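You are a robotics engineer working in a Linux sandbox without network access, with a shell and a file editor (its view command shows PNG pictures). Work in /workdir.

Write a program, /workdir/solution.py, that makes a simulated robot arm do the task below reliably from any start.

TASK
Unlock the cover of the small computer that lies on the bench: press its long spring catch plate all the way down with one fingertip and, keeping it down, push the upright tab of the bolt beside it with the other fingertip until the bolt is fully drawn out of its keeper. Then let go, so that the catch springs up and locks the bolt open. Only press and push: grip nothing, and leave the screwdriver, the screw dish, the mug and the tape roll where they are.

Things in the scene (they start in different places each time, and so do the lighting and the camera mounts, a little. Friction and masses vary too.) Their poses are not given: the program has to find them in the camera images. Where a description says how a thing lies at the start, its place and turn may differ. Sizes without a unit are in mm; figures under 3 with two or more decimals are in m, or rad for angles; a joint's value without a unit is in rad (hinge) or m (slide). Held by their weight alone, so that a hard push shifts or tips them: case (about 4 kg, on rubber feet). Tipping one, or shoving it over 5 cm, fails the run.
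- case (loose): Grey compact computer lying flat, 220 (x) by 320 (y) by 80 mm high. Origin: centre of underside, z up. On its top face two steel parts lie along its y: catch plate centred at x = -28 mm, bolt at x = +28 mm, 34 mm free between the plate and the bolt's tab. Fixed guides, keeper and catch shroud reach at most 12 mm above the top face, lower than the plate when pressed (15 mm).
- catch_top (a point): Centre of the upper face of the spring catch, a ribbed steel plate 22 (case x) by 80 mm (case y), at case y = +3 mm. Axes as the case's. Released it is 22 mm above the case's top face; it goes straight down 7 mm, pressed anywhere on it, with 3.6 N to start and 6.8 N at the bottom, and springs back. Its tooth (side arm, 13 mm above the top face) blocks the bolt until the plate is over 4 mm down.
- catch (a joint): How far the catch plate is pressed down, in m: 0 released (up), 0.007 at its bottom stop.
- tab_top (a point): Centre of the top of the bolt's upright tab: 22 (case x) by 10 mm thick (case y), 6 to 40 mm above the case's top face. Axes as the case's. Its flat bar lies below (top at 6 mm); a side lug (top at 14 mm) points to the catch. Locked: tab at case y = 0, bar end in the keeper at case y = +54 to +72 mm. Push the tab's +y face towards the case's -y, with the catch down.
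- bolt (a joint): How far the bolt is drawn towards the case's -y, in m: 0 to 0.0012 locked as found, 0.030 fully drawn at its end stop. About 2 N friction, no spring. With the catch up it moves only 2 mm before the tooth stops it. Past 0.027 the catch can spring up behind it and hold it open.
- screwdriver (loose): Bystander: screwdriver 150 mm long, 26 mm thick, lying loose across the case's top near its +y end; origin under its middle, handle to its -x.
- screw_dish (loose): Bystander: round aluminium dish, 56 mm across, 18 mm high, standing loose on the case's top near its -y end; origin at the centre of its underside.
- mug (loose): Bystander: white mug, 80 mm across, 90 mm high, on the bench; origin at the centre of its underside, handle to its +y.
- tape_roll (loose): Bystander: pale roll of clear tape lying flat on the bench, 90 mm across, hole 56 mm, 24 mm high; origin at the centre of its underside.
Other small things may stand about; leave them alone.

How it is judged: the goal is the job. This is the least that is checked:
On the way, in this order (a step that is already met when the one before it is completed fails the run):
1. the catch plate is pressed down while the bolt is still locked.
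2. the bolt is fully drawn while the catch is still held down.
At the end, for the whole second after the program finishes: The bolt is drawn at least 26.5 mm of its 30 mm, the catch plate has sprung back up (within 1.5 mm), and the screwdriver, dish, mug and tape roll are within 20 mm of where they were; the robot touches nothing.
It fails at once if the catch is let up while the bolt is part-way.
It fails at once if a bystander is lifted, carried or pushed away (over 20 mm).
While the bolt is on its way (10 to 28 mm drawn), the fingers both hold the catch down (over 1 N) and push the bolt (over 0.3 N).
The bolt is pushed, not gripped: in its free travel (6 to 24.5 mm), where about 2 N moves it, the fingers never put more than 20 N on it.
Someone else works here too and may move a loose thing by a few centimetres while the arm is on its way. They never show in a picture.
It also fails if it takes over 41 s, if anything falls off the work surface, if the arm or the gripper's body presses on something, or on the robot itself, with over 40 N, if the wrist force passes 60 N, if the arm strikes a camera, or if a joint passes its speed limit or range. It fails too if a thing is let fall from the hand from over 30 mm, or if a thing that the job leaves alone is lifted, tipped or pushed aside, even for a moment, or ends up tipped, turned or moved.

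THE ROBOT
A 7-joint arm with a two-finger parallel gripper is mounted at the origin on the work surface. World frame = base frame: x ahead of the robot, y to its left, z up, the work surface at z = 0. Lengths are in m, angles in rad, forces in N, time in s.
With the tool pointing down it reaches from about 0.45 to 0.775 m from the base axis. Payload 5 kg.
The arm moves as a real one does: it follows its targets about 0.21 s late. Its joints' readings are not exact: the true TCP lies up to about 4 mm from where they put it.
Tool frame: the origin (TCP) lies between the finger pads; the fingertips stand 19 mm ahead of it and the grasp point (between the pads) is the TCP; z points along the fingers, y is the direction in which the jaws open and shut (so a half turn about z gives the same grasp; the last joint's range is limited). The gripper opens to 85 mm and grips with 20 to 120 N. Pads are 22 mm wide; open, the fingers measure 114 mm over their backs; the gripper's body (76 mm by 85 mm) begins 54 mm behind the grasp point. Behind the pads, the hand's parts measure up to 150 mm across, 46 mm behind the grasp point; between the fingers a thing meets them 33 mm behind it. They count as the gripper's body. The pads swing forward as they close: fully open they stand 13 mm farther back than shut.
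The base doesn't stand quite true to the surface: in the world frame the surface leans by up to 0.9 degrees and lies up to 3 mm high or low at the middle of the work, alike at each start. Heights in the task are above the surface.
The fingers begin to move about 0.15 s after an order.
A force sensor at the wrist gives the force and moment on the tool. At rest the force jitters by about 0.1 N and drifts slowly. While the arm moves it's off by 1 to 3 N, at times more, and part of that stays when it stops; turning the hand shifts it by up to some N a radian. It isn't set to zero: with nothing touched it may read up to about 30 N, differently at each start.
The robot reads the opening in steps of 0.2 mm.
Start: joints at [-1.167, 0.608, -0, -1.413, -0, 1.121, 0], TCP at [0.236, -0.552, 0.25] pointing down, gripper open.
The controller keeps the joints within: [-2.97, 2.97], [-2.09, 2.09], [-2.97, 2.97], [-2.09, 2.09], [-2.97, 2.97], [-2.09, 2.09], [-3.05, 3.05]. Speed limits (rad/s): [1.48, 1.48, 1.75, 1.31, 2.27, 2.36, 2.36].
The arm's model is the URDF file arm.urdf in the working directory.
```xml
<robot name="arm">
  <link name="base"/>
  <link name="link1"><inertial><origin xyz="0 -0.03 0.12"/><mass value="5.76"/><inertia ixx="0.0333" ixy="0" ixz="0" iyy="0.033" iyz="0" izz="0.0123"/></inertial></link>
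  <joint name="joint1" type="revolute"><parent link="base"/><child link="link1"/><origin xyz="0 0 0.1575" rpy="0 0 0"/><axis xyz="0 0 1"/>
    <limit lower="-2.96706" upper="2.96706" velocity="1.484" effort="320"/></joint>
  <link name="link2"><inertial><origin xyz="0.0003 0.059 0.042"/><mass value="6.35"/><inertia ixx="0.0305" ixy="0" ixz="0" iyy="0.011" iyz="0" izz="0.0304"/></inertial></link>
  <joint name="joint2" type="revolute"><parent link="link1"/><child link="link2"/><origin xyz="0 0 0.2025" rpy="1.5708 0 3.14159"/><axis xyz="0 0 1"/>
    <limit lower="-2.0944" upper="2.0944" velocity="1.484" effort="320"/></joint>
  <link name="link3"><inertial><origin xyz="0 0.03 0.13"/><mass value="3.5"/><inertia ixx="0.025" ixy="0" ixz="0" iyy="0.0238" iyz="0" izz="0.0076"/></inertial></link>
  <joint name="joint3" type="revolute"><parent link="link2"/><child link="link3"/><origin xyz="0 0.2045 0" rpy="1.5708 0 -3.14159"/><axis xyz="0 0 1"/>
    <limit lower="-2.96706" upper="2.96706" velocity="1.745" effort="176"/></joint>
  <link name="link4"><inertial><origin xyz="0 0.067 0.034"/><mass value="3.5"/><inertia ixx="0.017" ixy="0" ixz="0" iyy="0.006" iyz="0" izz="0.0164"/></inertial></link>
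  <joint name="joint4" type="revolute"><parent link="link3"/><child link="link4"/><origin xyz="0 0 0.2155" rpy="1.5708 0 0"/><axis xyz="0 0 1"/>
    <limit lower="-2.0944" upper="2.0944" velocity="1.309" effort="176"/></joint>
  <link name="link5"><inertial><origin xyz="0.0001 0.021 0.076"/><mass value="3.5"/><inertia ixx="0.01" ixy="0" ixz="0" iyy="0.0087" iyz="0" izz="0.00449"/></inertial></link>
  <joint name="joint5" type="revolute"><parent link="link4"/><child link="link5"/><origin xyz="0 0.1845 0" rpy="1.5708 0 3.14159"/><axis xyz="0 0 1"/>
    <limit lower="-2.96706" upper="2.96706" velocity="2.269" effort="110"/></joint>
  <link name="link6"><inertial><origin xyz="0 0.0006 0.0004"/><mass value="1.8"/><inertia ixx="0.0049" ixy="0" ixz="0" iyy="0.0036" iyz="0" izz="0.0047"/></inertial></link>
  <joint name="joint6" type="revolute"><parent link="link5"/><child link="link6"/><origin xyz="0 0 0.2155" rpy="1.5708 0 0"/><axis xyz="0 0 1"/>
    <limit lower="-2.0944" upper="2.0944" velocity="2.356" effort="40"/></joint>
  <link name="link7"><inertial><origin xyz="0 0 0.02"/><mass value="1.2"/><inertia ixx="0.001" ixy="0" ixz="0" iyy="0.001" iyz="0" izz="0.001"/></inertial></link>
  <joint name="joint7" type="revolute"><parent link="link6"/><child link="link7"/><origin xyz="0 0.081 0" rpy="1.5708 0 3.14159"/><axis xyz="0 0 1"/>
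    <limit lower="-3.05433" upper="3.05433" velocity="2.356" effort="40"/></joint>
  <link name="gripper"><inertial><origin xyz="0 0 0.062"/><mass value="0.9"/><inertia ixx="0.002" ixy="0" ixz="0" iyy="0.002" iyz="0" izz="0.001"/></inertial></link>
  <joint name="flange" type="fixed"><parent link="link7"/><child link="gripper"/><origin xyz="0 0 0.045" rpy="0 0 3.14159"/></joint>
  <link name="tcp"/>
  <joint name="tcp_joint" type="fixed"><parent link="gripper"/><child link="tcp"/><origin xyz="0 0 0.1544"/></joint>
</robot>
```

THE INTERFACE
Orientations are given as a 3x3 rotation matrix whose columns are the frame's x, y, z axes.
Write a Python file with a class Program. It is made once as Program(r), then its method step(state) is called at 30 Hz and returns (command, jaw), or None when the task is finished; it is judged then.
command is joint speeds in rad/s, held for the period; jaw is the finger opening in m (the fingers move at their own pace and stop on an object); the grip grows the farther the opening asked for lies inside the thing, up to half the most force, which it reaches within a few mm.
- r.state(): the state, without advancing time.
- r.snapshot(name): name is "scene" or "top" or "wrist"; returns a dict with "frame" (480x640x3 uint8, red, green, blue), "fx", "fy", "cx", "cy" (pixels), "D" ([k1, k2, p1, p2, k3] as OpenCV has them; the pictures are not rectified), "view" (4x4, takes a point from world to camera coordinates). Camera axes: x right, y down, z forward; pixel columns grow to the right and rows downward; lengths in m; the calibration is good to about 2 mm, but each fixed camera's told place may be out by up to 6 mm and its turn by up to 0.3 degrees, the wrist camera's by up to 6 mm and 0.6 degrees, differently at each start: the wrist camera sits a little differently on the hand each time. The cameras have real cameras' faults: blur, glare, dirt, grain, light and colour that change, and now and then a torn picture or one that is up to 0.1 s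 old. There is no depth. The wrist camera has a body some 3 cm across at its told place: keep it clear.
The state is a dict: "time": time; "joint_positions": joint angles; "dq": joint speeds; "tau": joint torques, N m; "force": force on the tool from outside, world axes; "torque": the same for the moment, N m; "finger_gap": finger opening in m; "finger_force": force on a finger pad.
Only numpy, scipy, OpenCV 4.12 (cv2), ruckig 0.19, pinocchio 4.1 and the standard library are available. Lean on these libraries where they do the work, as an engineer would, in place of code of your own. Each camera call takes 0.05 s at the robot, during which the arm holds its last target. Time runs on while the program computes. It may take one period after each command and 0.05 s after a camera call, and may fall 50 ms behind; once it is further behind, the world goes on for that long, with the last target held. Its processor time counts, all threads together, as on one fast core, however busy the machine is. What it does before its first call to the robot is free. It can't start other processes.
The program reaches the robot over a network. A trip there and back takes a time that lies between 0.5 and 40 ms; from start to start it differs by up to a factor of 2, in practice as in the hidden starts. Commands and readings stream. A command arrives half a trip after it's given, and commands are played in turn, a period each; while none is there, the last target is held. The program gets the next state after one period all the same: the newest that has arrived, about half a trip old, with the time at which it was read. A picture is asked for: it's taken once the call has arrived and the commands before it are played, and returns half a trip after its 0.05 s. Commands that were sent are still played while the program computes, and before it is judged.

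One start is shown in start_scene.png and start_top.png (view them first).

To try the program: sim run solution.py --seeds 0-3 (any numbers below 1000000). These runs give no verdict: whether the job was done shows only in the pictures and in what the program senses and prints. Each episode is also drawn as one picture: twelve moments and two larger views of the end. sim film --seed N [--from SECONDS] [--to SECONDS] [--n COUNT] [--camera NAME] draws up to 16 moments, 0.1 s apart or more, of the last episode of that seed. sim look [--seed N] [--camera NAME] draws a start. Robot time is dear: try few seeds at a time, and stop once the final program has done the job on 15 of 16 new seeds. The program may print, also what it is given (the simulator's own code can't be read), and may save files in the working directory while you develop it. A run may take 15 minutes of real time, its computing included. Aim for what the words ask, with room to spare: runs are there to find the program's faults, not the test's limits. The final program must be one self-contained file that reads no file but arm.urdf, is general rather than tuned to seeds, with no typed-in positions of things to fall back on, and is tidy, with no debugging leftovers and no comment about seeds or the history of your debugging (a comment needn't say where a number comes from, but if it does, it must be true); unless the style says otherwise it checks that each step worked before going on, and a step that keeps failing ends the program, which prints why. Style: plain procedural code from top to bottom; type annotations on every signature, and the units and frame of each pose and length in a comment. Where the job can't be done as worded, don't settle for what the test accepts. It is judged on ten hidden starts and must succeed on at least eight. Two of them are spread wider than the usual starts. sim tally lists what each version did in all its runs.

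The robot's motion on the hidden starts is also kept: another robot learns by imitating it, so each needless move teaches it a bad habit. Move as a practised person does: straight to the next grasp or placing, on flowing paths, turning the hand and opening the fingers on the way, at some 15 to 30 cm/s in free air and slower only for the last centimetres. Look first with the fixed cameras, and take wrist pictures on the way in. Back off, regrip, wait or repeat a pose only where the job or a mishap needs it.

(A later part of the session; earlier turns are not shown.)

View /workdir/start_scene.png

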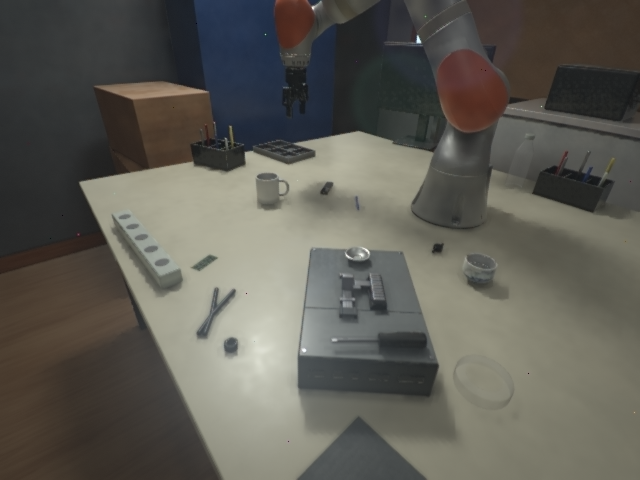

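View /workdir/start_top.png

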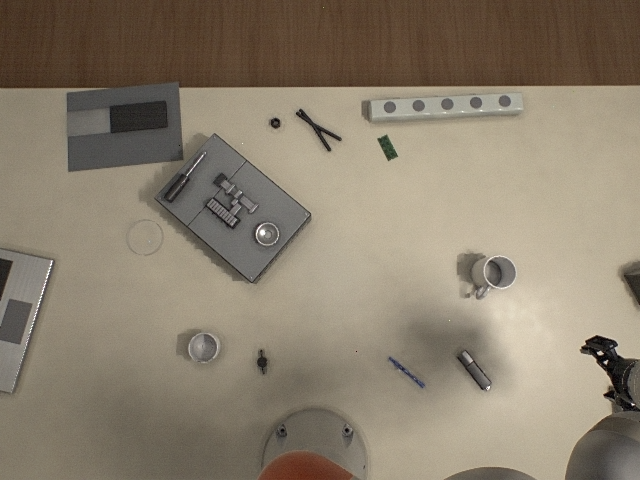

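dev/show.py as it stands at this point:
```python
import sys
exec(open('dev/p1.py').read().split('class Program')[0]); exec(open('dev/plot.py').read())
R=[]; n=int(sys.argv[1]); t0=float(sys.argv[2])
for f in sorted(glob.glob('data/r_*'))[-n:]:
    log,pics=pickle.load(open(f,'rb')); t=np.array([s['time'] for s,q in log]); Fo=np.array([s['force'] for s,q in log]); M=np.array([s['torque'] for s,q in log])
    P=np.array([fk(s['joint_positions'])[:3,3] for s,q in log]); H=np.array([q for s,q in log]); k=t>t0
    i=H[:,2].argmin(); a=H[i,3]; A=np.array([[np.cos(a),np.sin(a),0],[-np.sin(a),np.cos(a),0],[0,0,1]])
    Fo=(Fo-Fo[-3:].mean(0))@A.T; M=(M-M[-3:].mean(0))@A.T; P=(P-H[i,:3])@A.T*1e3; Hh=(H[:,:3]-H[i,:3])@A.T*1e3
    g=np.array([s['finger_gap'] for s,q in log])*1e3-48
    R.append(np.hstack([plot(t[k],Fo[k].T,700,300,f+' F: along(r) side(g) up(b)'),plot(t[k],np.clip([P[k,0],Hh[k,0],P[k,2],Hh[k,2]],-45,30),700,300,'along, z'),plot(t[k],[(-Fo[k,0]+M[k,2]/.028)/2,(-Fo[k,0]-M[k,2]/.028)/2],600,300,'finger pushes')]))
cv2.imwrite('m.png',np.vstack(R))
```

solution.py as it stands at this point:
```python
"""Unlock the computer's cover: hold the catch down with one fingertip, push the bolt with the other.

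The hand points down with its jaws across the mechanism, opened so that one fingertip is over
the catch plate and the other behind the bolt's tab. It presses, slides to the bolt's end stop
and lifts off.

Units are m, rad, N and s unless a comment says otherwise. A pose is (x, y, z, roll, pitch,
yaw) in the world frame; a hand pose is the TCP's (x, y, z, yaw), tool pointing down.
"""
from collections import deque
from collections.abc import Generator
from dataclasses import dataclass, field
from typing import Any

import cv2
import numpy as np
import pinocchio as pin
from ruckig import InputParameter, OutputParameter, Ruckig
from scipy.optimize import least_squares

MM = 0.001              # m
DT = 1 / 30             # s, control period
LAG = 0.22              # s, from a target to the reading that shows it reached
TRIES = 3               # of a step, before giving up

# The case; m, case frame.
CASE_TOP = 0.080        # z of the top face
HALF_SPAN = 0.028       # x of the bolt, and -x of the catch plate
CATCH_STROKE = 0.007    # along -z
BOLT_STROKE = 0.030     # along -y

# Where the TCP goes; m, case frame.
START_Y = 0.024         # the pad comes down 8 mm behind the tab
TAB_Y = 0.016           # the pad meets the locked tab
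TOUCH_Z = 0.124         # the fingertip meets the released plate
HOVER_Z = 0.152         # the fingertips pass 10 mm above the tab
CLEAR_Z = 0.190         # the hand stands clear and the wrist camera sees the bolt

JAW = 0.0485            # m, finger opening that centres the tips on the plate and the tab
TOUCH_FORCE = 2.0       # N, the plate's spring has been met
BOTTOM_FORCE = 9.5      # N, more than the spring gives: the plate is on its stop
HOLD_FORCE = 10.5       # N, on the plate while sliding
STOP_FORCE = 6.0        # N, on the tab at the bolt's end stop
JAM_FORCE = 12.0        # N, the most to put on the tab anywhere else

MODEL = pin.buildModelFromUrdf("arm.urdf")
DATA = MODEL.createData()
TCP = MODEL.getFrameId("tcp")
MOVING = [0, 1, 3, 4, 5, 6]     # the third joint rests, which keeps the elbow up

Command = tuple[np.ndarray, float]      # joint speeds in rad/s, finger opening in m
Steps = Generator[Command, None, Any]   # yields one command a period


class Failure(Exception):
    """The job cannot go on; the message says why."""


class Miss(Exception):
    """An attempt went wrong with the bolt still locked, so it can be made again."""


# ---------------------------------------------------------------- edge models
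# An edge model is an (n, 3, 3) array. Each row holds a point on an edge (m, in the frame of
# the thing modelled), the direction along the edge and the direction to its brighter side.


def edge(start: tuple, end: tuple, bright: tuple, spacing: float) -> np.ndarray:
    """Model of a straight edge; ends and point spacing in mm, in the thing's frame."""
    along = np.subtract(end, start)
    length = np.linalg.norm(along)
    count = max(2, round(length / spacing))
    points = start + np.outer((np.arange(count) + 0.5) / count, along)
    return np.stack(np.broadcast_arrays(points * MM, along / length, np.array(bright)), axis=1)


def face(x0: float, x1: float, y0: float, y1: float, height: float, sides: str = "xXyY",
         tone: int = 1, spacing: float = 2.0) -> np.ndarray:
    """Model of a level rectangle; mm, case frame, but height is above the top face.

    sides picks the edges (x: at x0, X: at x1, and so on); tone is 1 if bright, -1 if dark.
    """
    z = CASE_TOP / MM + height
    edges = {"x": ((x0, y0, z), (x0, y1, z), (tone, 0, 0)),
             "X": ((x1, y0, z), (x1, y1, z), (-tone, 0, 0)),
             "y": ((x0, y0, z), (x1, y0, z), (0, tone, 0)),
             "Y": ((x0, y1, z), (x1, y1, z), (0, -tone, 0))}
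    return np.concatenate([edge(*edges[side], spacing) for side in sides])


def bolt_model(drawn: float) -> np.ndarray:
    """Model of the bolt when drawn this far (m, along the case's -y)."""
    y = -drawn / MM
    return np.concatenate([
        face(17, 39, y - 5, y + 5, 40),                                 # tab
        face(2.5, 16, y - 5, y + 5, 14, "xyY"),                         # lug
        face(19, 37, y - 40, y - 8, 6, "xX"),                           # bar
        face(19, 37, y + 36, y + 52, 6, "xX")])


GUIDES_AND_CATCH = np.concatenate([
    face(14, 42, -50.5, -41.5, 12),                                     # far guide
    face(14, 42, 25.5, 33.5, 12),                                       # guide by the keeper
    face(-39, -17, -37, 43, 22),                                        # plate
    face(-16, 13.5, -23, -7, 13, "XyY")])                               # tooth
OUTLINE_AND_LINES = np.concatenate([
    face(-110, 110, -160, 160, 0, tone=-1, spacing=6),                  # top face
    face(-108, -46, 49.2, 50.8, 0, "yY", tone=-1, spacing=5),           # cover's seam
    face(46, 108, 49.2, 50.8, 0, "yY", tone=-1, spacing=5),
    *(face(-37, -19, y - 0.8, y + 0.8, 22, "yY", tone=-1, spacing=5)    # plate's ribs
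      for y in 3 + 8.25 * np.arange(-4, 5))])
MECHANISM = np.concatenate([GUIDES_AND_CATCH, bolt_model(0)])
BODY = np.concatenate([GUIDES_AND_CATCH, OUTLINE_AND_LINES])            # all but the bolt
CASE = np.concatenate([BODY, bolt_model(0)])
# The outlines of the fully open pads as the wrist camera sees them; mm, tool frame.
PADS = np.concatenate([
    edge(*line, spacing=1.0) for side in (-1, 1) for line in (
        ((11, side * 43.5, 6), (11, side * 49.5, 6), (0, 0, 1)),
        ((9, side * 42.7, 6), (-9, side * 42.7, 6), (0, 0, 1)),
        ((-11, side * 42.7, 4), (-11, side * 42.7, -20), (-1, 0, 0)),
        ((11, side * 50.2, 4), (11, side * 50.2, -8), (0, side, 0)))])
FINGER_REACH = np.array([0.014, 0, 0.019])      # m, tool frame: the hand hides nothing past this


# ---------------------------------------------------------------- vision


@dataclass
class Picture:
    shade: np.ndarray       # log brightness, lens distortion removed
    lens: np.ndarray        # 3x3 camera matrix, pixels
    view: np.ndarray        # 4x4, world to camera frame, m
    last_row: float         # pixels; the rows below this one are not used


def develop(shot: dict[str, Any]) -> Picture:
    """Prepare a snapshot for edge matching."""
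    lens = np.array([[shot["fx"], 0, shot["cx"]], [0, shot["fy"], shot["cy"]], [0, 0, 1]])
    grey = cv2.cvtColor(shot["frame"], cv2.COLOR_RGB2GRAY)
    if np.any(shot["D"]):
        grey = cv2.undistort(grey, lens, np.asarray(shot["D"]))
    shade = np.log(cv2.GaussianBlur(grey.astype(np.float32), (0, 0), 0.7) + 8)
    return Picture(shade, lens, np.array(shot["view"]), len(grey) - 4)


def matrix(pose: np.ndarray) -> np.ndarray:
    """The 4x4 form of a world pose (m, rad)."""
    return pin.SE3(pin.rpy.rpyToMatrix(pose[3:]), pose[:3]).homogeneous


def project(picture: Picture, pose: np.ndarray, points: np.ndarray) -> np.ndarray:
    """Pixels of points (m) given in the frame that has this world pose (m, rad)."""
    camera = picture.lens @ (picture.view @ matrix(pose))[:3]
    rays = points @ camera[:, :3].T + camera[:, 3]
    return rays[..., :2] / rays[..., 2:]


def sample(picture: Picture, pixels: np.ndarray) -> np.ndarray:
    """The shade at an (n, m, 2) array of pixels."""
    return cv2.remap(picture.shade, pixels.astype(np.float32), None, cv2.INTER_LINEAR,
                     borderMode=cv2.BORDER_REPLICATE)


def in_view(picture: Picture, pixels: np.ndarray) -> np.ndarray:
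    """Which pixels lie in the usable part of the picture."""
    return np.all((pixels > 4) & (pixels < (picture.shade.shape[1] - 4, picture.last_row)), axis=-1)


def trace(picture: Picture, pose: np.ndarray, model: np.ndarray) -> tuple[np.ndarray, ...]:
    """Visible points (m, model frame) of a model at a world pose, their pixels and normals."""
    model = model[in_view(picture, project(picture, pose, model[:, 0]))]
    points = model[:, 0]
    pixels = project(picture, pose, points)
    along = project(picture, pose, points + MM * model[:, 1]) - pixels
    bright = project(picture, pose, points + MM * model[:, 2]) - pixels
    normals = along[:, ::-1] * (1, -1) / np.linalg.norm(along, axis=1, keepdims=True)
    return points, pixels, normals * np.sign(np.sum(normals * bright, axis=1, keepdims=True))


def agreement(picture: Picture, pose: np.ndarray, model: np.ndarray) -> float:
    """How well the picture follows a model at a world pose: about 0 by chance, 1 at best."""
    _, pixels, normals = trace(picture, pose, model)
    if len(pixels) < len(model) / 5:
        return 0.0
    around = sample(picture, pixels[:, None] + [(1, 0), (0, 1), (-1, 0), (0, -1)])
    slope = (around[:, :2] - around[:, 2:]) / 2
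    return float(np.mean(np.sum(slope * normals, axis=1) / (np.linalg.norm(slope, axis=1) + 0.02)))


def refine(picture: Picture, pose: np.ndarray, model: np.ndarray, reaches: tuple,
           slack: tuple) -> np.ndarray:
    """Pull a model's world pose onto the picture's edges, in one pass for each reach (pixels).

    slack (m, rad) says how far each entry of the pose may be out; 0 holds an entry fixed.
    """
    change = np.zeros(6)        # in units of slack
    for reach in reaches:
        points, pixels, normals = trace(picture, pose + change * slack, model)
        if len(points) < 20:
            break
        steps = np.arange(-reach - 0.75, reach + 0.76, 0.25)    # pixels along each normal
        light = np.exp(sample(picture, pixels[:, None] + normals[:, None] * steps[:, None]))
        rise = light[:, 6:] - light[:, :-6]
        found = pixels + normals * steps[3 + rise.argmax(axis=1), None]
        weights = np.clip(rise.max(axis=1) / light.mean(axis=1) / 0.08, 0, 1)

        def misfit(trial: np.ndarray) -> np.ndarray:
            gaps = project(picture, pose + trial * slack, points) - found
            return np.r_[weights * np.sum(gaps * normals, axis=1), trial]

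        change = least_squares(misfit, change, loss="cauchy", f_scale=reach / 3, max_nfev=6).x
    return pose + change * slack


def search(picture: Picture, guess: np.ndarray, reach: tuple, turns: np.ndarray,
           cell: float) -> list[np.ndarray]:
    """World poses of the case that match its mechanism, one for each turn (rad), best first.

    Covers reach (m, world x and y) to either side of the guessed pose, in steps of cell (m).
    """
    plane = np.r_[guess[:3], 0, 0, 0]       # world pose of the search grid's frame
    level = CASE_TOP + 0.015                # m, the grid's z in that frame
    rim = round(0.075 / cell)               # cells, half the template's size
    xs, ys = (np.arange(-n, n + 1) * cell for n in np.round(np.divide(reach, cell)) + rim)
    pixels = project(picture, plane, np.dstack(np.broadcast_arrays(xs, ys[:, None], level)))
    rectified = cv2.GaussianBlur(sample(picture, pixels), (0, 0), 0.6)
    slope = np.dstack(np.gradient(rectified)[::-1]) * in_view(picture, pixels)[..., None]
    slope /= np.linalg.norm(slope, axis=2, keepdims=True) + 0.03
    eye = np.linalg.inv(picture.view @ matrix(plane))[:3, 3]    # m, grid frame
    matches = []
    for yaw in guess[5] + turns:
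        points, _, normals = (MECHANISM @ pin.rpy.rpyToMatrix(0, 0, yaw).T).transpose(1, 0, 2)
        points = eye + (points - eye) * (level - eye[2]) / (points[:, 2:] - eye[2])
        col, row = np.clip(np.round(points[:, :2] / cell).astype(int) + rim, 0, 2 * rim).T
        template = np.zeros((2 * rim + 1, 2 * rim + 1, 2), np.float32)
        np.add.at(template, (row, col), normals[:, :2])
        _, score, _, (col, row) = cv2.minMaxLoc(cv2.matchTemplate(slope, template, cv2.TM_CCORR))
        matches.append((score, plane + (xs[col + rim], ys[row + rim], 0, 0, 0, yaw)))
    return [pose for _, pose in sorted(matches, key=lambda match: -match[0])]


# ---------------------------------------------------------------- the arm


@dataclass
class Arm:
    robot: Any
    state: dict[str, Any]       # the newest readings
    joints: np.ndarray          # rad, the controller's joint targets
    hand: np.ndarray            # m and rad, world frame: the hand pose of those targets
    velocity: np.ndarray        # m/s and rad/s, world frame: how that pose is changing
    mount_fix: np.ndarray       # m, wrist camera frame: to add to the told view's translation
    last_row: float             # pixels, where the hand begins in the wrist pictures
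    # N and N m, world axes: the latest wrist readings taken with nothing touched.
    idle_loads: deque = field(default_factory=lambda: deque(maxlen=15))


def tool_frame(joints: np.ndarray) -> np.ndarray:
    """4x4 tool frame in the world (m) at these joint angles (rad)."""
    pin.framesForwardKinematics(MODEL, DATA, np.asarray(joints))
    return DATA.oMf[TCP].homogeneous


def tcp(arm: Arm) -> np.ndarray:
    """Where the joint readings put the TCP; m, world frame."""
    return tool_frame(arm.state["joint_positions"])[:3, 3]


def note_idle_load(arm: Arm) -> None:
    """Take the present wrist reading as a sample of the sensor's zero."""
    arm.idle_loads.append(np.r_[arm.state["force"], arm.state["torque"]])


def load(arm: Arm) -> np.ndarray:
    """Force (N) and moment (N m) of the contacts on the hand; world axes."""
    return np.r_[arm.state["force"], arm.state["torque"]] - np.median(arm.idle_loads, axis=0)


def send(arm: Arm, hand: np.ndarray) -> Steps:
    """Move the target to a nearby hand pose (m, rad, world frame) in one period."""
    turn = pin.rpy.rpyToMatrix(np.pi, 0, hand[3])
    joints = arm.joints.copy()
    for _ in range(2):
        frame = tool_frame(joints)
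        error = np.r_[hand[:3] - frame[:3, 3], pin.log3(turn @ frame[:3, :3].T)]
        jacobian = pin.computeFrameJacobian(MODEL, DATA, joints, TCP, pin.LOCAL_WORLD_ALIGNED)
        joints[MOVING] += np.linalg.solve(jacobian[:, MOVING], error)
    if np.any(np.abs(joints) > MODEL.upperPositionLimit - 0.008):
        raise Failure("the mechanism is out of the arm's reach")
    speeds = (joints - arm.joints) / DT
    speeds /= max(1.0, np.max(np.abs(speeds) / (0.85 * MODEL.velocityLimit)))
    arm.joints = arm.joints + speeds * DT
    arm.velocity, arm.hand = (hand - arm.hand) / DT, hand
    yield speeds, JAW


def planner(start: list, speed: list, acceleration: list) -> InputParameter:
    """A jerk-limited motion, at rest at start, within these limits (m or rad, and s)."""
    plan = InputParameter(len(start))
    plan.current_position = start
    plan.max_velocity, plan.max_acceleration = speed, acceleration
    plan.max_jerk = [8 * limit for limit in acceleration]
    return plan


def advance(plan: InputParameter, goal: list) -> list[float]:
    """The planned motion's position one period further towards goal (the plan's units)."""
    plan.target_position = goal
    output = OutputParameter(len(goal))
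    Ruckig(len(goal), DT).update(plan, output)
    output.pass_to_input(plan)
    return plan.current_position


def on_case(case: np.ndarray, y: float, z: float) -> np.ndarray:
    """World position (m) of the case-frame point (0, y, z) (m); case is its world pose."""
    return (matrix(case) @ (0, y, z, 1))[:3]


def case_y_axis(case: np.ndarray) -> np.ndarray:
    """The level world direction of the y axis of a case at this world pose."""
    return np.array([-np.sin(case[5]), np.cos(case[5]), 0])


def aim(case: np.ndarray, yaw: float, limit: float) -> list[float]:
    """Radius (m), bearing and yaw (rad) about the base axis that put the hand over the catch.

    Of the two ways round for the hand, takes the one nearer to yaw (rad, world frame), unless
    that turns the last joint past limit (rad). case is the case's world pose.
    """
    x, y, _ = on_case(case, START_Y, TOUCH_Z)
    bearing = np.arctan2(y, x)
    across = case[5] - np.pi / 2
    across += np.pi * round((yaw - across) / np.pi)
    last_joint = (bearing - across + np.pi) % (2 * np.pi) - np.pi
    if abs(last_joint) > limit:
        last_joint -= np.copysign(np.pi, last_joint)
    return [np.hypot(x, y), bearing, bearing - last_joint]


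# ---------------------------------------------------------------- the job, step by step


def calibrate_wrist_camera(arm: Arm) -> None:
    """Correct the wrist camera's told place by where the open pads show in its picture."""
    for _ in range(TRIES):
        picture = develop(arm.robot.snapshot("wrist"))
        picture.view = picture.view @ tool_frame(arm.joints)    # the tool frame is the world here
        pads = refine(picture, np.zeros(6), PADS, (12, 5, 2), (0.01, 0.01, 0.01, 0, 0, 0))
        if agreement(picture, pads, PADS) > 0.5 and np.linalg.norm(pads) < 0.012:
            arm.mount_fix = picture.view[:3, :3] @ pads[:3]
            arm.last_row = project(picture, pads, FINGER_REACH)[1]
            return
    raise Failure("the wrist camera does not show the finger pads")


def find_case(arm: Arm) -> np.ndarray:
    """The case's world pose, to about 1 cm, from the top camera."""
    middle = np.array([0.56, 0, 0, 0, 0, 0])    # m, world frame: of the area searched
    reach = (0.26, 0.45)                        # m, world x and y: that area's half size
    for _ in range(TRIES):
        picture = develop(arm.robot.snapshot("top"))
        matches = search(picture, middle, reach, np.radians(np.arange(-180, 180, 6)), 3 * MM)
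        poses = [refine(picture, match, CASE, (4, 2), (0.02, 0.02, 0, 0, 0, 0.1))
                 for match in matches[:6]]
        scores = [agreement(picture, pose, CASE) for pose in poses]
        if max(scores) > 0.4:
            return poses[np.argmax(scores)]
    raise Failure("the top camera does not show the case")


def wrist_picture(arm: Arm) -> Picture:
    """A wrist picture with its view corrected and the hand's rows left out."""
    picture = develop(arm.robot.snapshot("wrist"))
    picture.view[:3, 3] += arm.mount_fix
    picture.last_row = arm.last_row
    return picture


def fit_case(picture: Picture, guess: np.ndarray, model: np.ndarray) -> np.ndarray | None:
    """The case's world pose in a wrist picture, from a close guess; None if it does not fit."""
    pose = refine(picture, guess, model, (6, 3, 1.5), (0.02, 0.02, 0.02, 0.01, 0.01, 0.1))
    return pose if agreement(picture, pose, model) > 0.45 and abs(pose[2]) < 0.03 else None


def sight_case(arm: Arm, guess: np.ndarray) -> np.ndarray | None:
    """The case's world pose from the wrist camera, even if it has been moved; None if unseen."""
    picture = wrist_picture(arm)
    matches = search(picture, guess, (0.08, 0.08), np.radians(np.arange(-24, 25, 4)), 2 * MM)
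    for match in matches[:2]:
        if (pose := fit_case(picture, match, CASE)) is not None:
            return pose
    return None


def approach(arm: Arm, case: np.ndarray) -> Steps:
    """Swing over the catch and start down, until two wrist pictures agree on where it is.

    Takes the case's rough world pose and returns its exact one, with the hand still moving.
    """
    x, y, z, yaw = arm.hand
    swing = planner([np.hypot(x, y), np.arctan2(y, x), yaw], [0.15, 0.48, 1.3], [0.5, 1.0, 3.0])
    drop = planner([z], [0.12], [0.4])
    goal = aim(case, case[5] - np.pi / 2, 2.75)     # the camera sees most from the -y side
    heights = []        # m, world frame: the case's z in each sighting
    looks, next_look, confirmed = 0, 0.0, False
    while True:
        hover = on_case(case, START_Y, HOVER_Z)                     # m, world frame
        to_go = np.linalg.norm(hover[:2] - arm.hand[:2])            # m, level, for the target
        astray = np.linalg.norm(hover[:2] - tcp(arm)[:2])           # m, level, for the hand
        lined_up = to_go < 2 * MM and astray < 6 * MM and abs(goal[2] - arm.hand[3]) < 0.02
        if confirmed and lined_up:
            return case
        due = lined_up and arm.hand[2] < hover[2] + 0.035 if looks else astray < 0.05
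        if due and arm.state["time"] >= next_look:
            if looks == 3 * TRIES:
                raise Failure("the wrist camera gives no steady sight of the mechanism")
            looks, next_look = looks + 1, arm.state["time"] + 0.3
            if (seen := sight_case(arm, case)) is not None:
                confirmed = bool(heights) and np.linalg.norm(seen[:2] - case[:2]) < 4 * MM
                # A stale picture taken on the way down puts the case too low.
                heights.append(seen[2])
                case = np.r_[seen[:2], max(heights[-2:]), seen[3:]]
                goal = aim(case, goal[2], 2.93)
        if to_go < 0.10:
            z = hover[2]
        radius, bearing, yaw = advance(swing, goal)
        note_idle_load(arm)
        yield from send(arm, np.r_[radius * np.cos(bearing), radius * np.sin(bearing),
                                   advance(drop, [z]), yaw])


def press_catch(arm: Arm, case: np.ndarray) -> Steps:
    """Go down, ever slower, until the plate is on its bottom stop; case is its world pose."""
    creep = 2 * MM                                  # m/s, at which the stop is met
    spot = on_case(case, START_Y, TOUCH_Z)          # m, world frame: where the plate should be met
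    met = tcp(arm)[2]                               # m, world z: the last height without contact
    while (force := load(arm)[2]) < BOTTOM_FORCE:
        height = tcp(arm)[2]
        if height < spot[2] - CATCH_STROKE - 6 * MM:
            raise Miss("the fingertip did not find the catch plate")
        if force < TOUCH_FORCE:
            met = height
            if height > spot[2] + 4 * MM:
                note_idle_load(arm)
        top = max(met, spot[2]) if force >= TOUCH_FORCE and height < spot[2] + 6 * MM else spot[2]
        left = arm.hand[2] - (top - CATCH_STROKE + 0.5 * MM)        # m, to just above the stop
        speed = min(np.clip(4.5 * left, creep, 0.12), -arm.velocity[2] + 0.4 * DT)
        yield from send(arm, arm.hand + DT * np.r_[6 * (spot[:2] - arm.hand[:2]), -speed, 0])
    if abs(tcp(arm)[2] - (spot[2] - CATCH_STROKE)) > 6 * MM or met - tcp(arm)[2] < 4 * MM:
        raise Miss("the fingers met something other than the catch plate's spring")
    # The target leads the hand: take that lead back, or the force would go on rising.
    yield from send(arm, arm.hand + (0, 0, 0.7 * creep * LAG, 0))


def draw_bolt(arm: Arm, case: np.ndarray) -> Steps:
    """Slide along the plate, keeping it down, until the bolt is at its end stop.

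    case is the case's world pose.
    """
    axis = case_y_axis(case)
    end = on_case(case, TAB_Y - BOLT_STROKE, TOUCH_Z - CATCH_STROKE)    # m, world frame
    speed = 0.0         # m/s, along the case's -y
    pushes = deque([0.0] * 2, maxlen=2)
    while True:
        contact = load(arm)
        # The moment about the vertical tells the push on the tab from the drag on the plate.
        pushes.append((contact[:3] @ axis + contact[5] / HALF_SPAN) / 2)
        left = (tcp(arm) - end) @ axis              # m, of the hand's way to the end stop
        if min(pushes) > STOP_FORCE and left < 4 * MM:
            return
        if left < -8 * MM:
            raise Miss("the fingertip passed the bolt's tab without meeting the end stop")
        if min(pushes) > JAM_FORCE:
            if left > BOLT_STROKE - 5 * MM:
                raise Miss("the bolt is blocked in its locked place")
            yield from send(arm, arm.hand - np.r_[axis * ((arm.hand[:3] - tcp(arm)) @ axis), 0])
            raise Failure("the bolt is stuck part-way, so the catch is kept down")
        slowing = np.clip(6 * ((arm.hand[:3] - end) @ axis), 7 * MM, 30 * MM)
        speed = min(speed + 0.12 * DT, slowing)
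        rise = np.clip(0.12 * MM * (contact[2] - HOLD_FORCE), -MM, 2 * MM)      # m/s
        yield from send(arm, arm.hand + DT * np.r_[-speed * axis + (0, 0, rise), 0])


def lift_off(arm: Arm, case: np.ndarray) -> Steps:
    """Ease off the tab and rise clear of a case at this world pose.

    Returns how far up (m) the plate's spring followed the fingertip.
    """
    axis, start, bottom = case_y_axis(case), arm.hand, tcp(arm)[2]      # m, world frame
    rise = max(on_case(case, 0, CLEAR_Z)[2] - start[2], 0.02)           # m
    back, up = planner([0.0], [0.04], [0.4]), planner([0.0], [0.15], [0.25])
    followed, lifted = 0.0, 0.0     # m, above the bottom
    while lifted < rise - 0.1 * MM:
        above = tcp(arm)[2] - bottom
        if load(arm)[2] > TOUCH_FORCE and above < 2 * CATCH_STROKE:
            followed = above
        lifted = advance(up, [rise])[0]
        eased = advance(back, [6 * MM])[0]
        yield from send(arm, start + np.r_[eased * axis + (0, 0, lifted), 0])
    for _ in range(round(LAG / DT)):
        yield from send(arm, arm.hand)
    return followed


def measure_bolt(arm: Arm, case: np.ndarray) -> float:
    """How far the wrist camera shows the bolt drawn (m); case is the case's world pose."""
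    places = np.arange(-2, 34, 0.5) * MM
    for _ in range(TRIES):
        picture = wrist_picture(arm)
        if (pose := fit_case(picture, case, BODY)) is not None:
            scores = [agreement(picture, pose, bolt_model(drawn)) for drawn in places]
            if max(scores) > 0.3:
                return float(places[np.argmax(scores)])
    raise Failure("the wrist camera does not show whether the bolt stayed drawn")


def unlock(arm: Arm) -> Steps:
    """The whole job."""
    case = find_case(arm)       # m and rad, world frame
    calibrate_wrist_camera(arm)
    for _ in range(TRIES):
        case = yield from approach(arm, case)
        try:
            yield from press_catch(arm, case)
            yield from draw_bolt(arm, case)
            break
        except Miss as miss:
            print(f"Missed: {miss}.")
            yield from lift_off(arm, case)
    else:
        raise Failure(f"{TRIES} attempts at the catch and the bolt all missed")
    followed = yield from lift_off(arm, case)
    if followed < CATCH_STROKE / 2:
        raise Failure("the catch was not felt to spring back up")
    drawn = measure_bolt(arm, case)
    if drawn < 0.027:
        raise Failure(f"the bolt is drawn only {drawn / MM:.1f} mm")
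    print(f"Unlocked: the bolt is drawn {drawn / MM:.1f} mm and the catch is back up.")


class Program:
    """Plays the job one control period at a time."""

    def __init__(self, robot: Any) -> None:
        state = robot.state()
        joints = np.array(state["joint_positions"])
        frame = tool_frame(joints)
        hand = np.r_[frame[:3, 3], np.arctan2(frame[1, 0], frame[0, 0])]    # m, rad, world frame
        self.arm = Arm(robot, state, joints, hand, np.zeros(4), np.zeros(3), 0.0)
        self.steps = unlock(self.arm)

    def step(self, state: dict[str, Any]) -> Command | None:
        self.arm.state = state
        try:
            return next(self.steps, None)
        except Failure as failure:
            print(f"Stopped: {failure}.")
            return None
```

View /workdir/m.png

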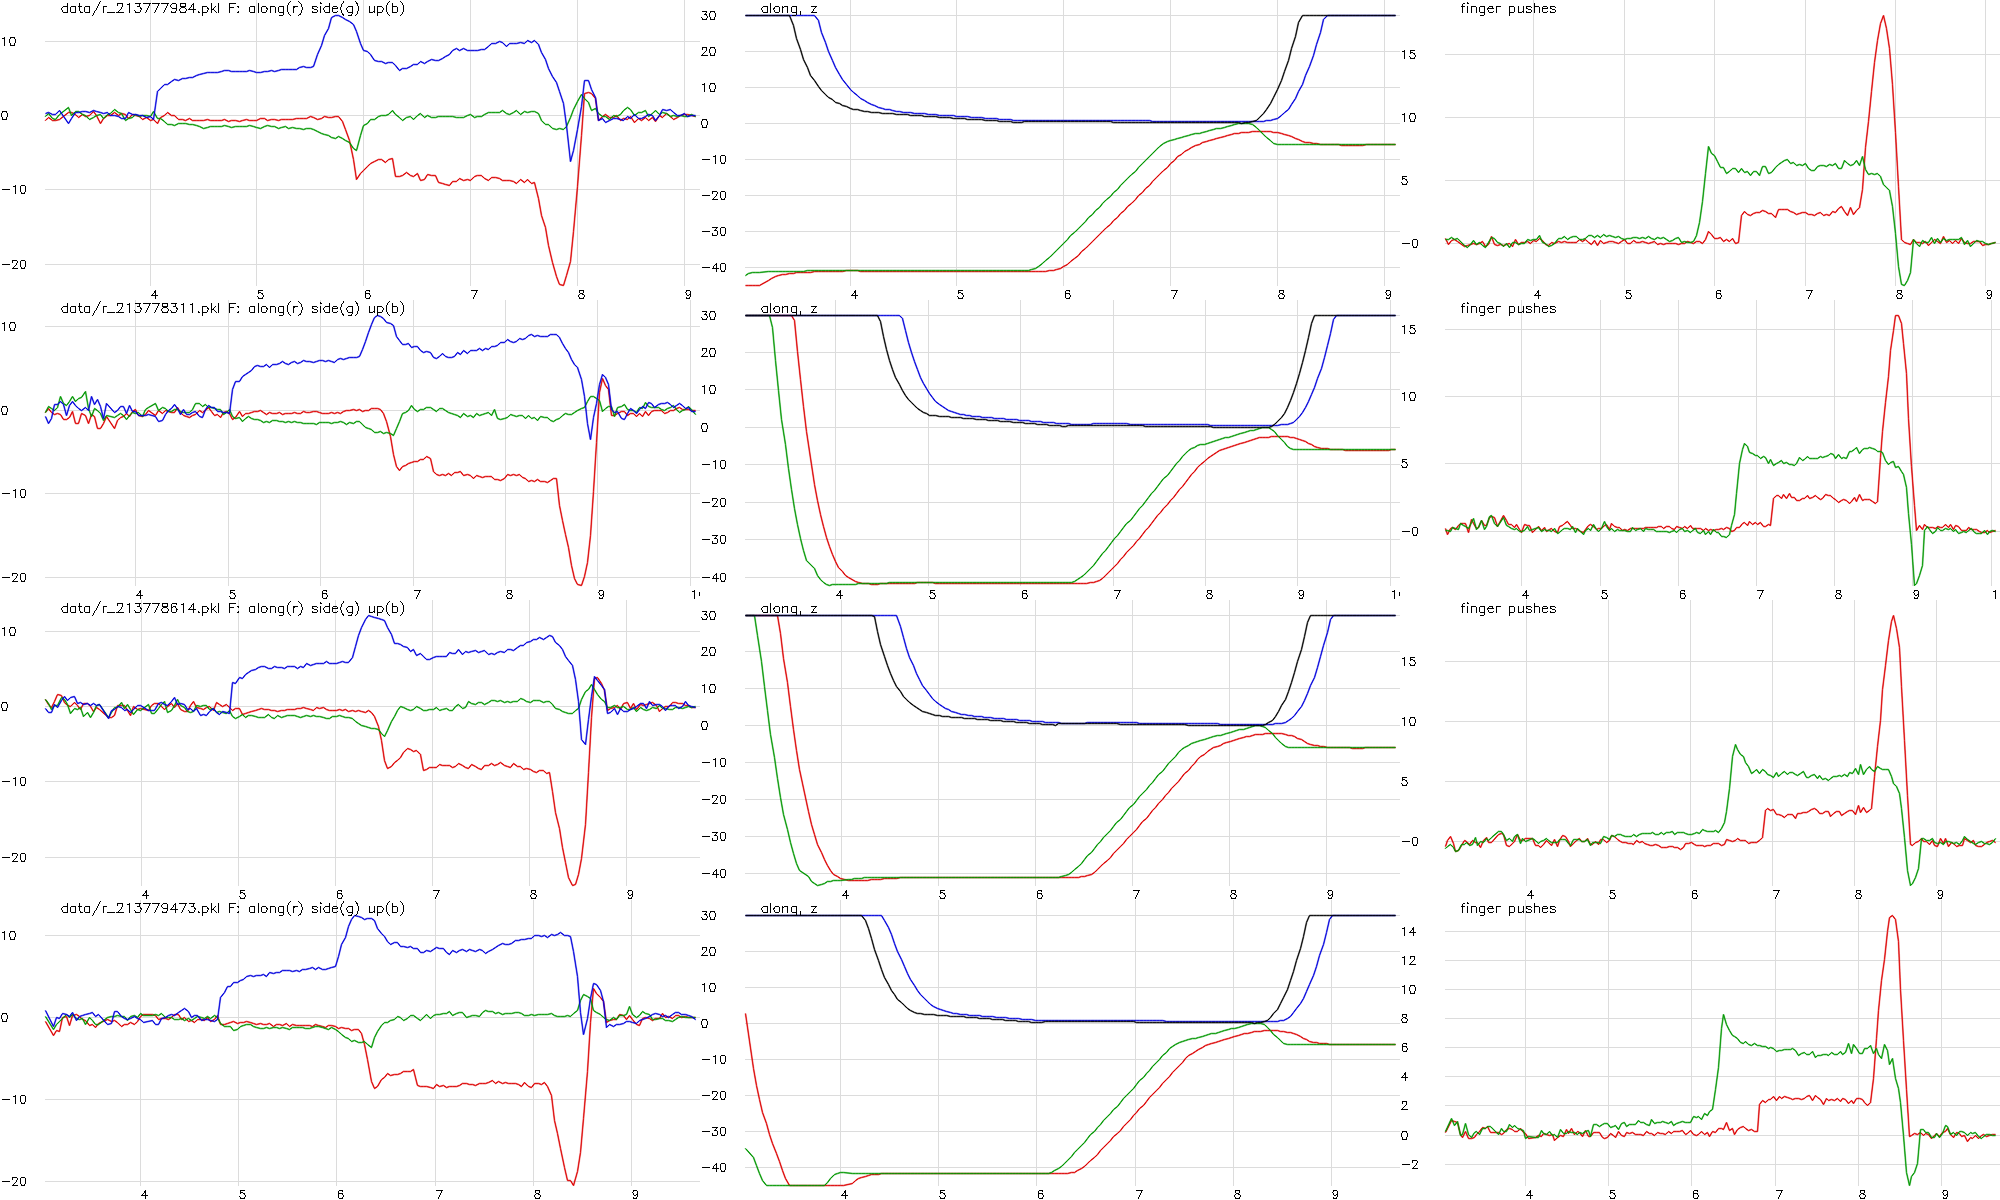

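```bash
cd /workdir; python3 - <<'E'
s=open('solution.py').read()
def rep(a,b):
    global s
    assert s.count(a)==1,a
    s=s.replace(a,b)
rep("HOLD_FORCE = 10.5 ","HOLD_FORCE = 11.5 ")
rep("STOP_FORCE = 6.0 ","STOP_FORCE = 5.0 ")
rep("""            return pose
    return None
""","""            # The fitted tilt is too rough to use: level the pose about the mechanism.
            pivot = CASE_TOP + 0.015        # m, case z
            return np.r_[on_case(pose, 0, pivot) - (0, 0, pivot), 0, 0, pose[5]]
    return None
""")
rep("""even if it has been moved; None if unseen""","""even if it has been moved; None if unseen""")
rep("hover[2] + 0.035","hover[2] + 0.025")
rep("left = arm.hand[2] - (top - CATCH_STROKE + 0.5 * MM)        # m, to just above the stop","left = arm.hand[2] - (top - CATCH_STROKE)   # m, of the target's way to the stop")
rep("""    # The target leads the hand: take that lead back, or the force would go on rising.
    yield from send(arm, arm.hand + (0, 0, 0.7 * creep * LAG, 0))
""","")
rep("slowing = np.clip(6 * ((arm.hand[:3] - end) @ axis), 7 * MM, 30 * MM)","slowing = np.clip(8 * ((arm.hand[:3] - end) @ axis + MM), 5 * MM, 30 * MM)     # m/s")
rep("0.12 * MM * (contact[2] - HOLD_FORCE), -MM, 2 * MM)","0.15 * MM * (contact[2] - HOLD_FORCE), -MM, 0.3 * MM)")
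rep("""        lifted = advance(up, [rise])[0]
        eased = advance(back, [6 * MM])[0]
""","""        eased = advance(back, [6 * MM])[0]
        lifted = advance(up, [rise if eased > 2 * MM else 0.0])[0]
""")
rep("planner([0.0], [0.04], [0.4])","planner([0.0], [0.04], [1.0])")
open('solution.py','w').write(s)
E
cat > dev/flip.py <<'E'
_aim=aim
def aim(case,yaw,limit): return _aim(case,yaw+np.pi*(limit==2.75),limit)
E
cat > dev/moved.py <<'E'
_fc2=find_case
def find_case(a):
    r=_fc2(a); k=np.random.default_rng(int(r[0]*1e5)); t=k.uniform(0,6.28); d=np.array([.045*np.cos(t),.045*np.sin(t),0,0,0,k.choice([-.2,.2])]); print('offset',d.round(3)); return r+d
E
cat solution.py dev/logger.py dev/flip.py > dev/run.py; sim run dev/run.py --seeds 6-7; cat solution.py dev/logger.py dev/moved.py > dev/run.py; sim run dev/run.py --seeds 8-10; python3 dev/show.py 5 3
```

View /workdir/m.png

```text
seed 6: ran (10.19 s, 0.33 s of it while the program computed)
  peaks (forces smoothed over 0.04 s; joint_speed as a share of its limit): {'wrist_N': 25.45, 'joint_speed': 0.32}
  printed:
    top [ 0.4647 -0.0483  0.      0.      0.     -0.1694]
    fit (array([ 0.464 , -0.047 , -0.0063,  0.0113, -0.0084, -0.1759]), 0.69) cam z 0.361
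    fit (array([ 0.4632, -0.0472, -0.0067,  0.0238,  0.0101, -0.177 ]), 0.71) cam z 0.311
    3.71 approach tcp in case [ -0.1  25.1 187.7]  q4 q7 [-1.91 -1.45]
    5.64 press_catch tcp in case [ -0.   24.1 116.4]  q4 q7 [-1.92 -1.45]
    7.34 draw_bolt tcp in case [  0.3 -13.3 116.1]  q4 q7 [-1.93 -1.53]
    8.84 lift_off tcp in case [  0.   -9.5 189.1] 0.006551636251416915 q4 q7 [-1.9  -1.52]
    fit (array([ 0.464 , -0.0478, -0.0071,  0.0149, -0.0004, -0.1804]), 0.78) cam z 0.301
    Unlocked: the bolt is drawn 31.0 mm and the catch is back up.
    data/r_213821927.pkl
seed 7: ran (11.37 s, 0.34 s of it while the program computed)
  peaks (forces smoothed over 0.04 s; joint_speed as a share of its limit): {'wrist_N': 20.33, 'joint_speed': 0.32}
  printed:
    top [ 0.5906  0.0803  0.      0.      0.     -0.4424]
    fit (array([ 0.5909,  0.0799, -0.005 ,  0.0079,  0.0026, -0.4408]), 0.66) cam z 0.366
    fit (array([ 0.5896,  0.0796, -0.0031,  0.0068,  0.0219, -0.4423]), 0.73) cam z 0.318
    4.22 approach tcp in case [ -0.7  24.5 189.4]  q4 q7 [-1.44 -0.96]
    6.75 press_catch tcp in case [ -0.   24.1 115.2]  q4 q7 [-1.46 -0.97]
    8.52 draw_bolt tcp in case [  0.1 -13.4 114.8]  q4 q7 [-1.54 -1.02]
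    10.02 lift_off tcp in case [  0.   -9.8 189. ] 0.006283819961745263 q4 q7 [-1.5  -1.01]
    fit (array([ 0.5908,  0.0793, -0.0048,  0.0059,  0.0046, -0.4451]), 0.75) cam z 0.308
    Unlocked: the bolt is drawn 31.0 mm and the catch is back up.
    data/r_213823460.pkl
seed 6 drawn, picture: /workdir/pics/film_14_6.png
seed 7 drawn, picture: /workdir/pics/film_14_7.png
2 run
seed 8: ran (11.17 s, 0.33 s of it while the program computed)
  peaks (forces smoothed over 0.04 s; joint_speed as a share of its limit): {'wrist_N': 22.96, 'joint_speed': 0.32}
  printed:
    top [0.5605 0.0823 0.     0.     0.     0.5166]
    offset [ 0.023 -0.039  0.     0.     0.     0.2  ]
    fit (array([ 0.5583,  0.0837, -0.0052,  0.001 , -0.002 ,  0.5076]), 0.81) cam z 0.366
    fit (array([ 0.5576,  0.0843, -0.0053,  0.0079, -0.0068,  0.5065]), 0.8) cam z 0.284
    4.35 approach tcp in case [  0.9  21.5 160.2]  q4 q7 [-1.64  1.25]
    6.15 press_catch tcp in case [  0.   24.1 116.7]  q4 q7 [-1.65  1.25]
    8.32 draw_bolt tcp in case [  0.3 -15.9 116.5]  q4 q7 [-1.6   1.18]
    9.82 lift_off tcp in case [  0.  -11.8 189.1] 0.006639569634338122 q4 q7 [-1.58  1.19]
    fit (array([ 0.5592,  0.0835, -0.0055, -0.0131, -0.0162,  0.5103]), 0.76) cam z 0.305
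    Unlocked: the bolt is drawn 32.0 mm and the catch is back up.
    data/r_213837073.pkl
seed 9: ran (10.77 s, 0.34 s of it while the program computed)
  peaks (forces smoothed over 0.04 s; joint_speed as a share of its limit): {'wrist_N': 23.74, 'joint_speed': 0.32}
  printed:
    top [ 0.519 -0.145  0.     0.     0.    -0.065]
    offset [0.044 0.008 0.    0.    0.    0.2  ]
    fit (array([ 0.512 , -0.1498, -0.0061, -0.0015, -0.0153, -0.0704]), 0.76) cam z 0.366
    fit (array([ 0.5105, -0.1501, -0.0071, -0.0034,  0.0033, -0.0685]), 0.8) cam z 0.281
    3.76 approach tcp in case [  1.7  25.  158.7]  q4 q7 [-1.73  1.4 ]
    5.96 press_catch tcp in case [ -0.   24.1 115.7]  q4 q7 [-1.74  1.4 ]
    7.92 draw_bolt tcp in case [  0.3 -14.9 115.3]  q4 q7 [-1.71  1.33]
    9.43 lift_off tcp in case [  0.  -10.8 189. ] 0.006600789618118913 q4 q7 [-1.69  1.34]
    fit (array([ 0.5107, -0.1514, -0.0081, -0.0268,  0.0003, -0.0731]), 0.81) cam z 0.305
    Unlocked: the bolt is drawn 31.0 mm and the catch is back up.
    data/r_213837256.pkl
seed 10: ran (10.8 s, 0.33 s of it while the program computed)
  peaks (forces smoothed over 0.04 s; joint_speed as a share of its limit): {'wrist_N': 18.87, 'joint_speed': 0.34}
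  printed:
    top [ 0.5541 -0.0165  0.      0.      0.     -0.7723]
    offset [0.038 0.023 0.    0.    0.    0.2  ]
    fit (array([ 0.556 , -0.0175, -0.0059,  0.0197, -0.0159, -0.7798]), 0.72) cam z 0.369
    fit (array([ 0.5545, -0.019 , -0.0066, -0.0013, -0.0101, -0.7717]), 0.75) cam z 0.287
    4.24 approach tcp in case [ -0.2  26.4 161.1]  q4 q7 [-1.59  2.35]
    5.94 press_catch tcp in case [ -0.   24.1 116.9]  q4 q7 [-1.6   2.35]
    7.94 draw_bolt tcp in case [  0.3 -14.8 116.6]  q4 q7 [-1.69  2.29]
    9.44 lift_off tcp in case [  0.  -11.  189.1] 0.0062471140845005435 q4 q7 [-1.65  2.3 ]
    fit (array([ 0.5538, -0.0201, -0.0078, -0.0267, -0.0153, -0.7701]), 0.73) cam z 0.308
    Unlocked: the bolt is drawn 32.0 mm and the catch is back up.
    data/r_213836717.pkl
seed 8 drawn, picture: /workdir/pics/film_17_8.png
seed 9 drawn, picture: /workdir/pics/film_17_9.png
seed 10 drawn, picture: /workdir/pics/film_17_10.png
3 run
```

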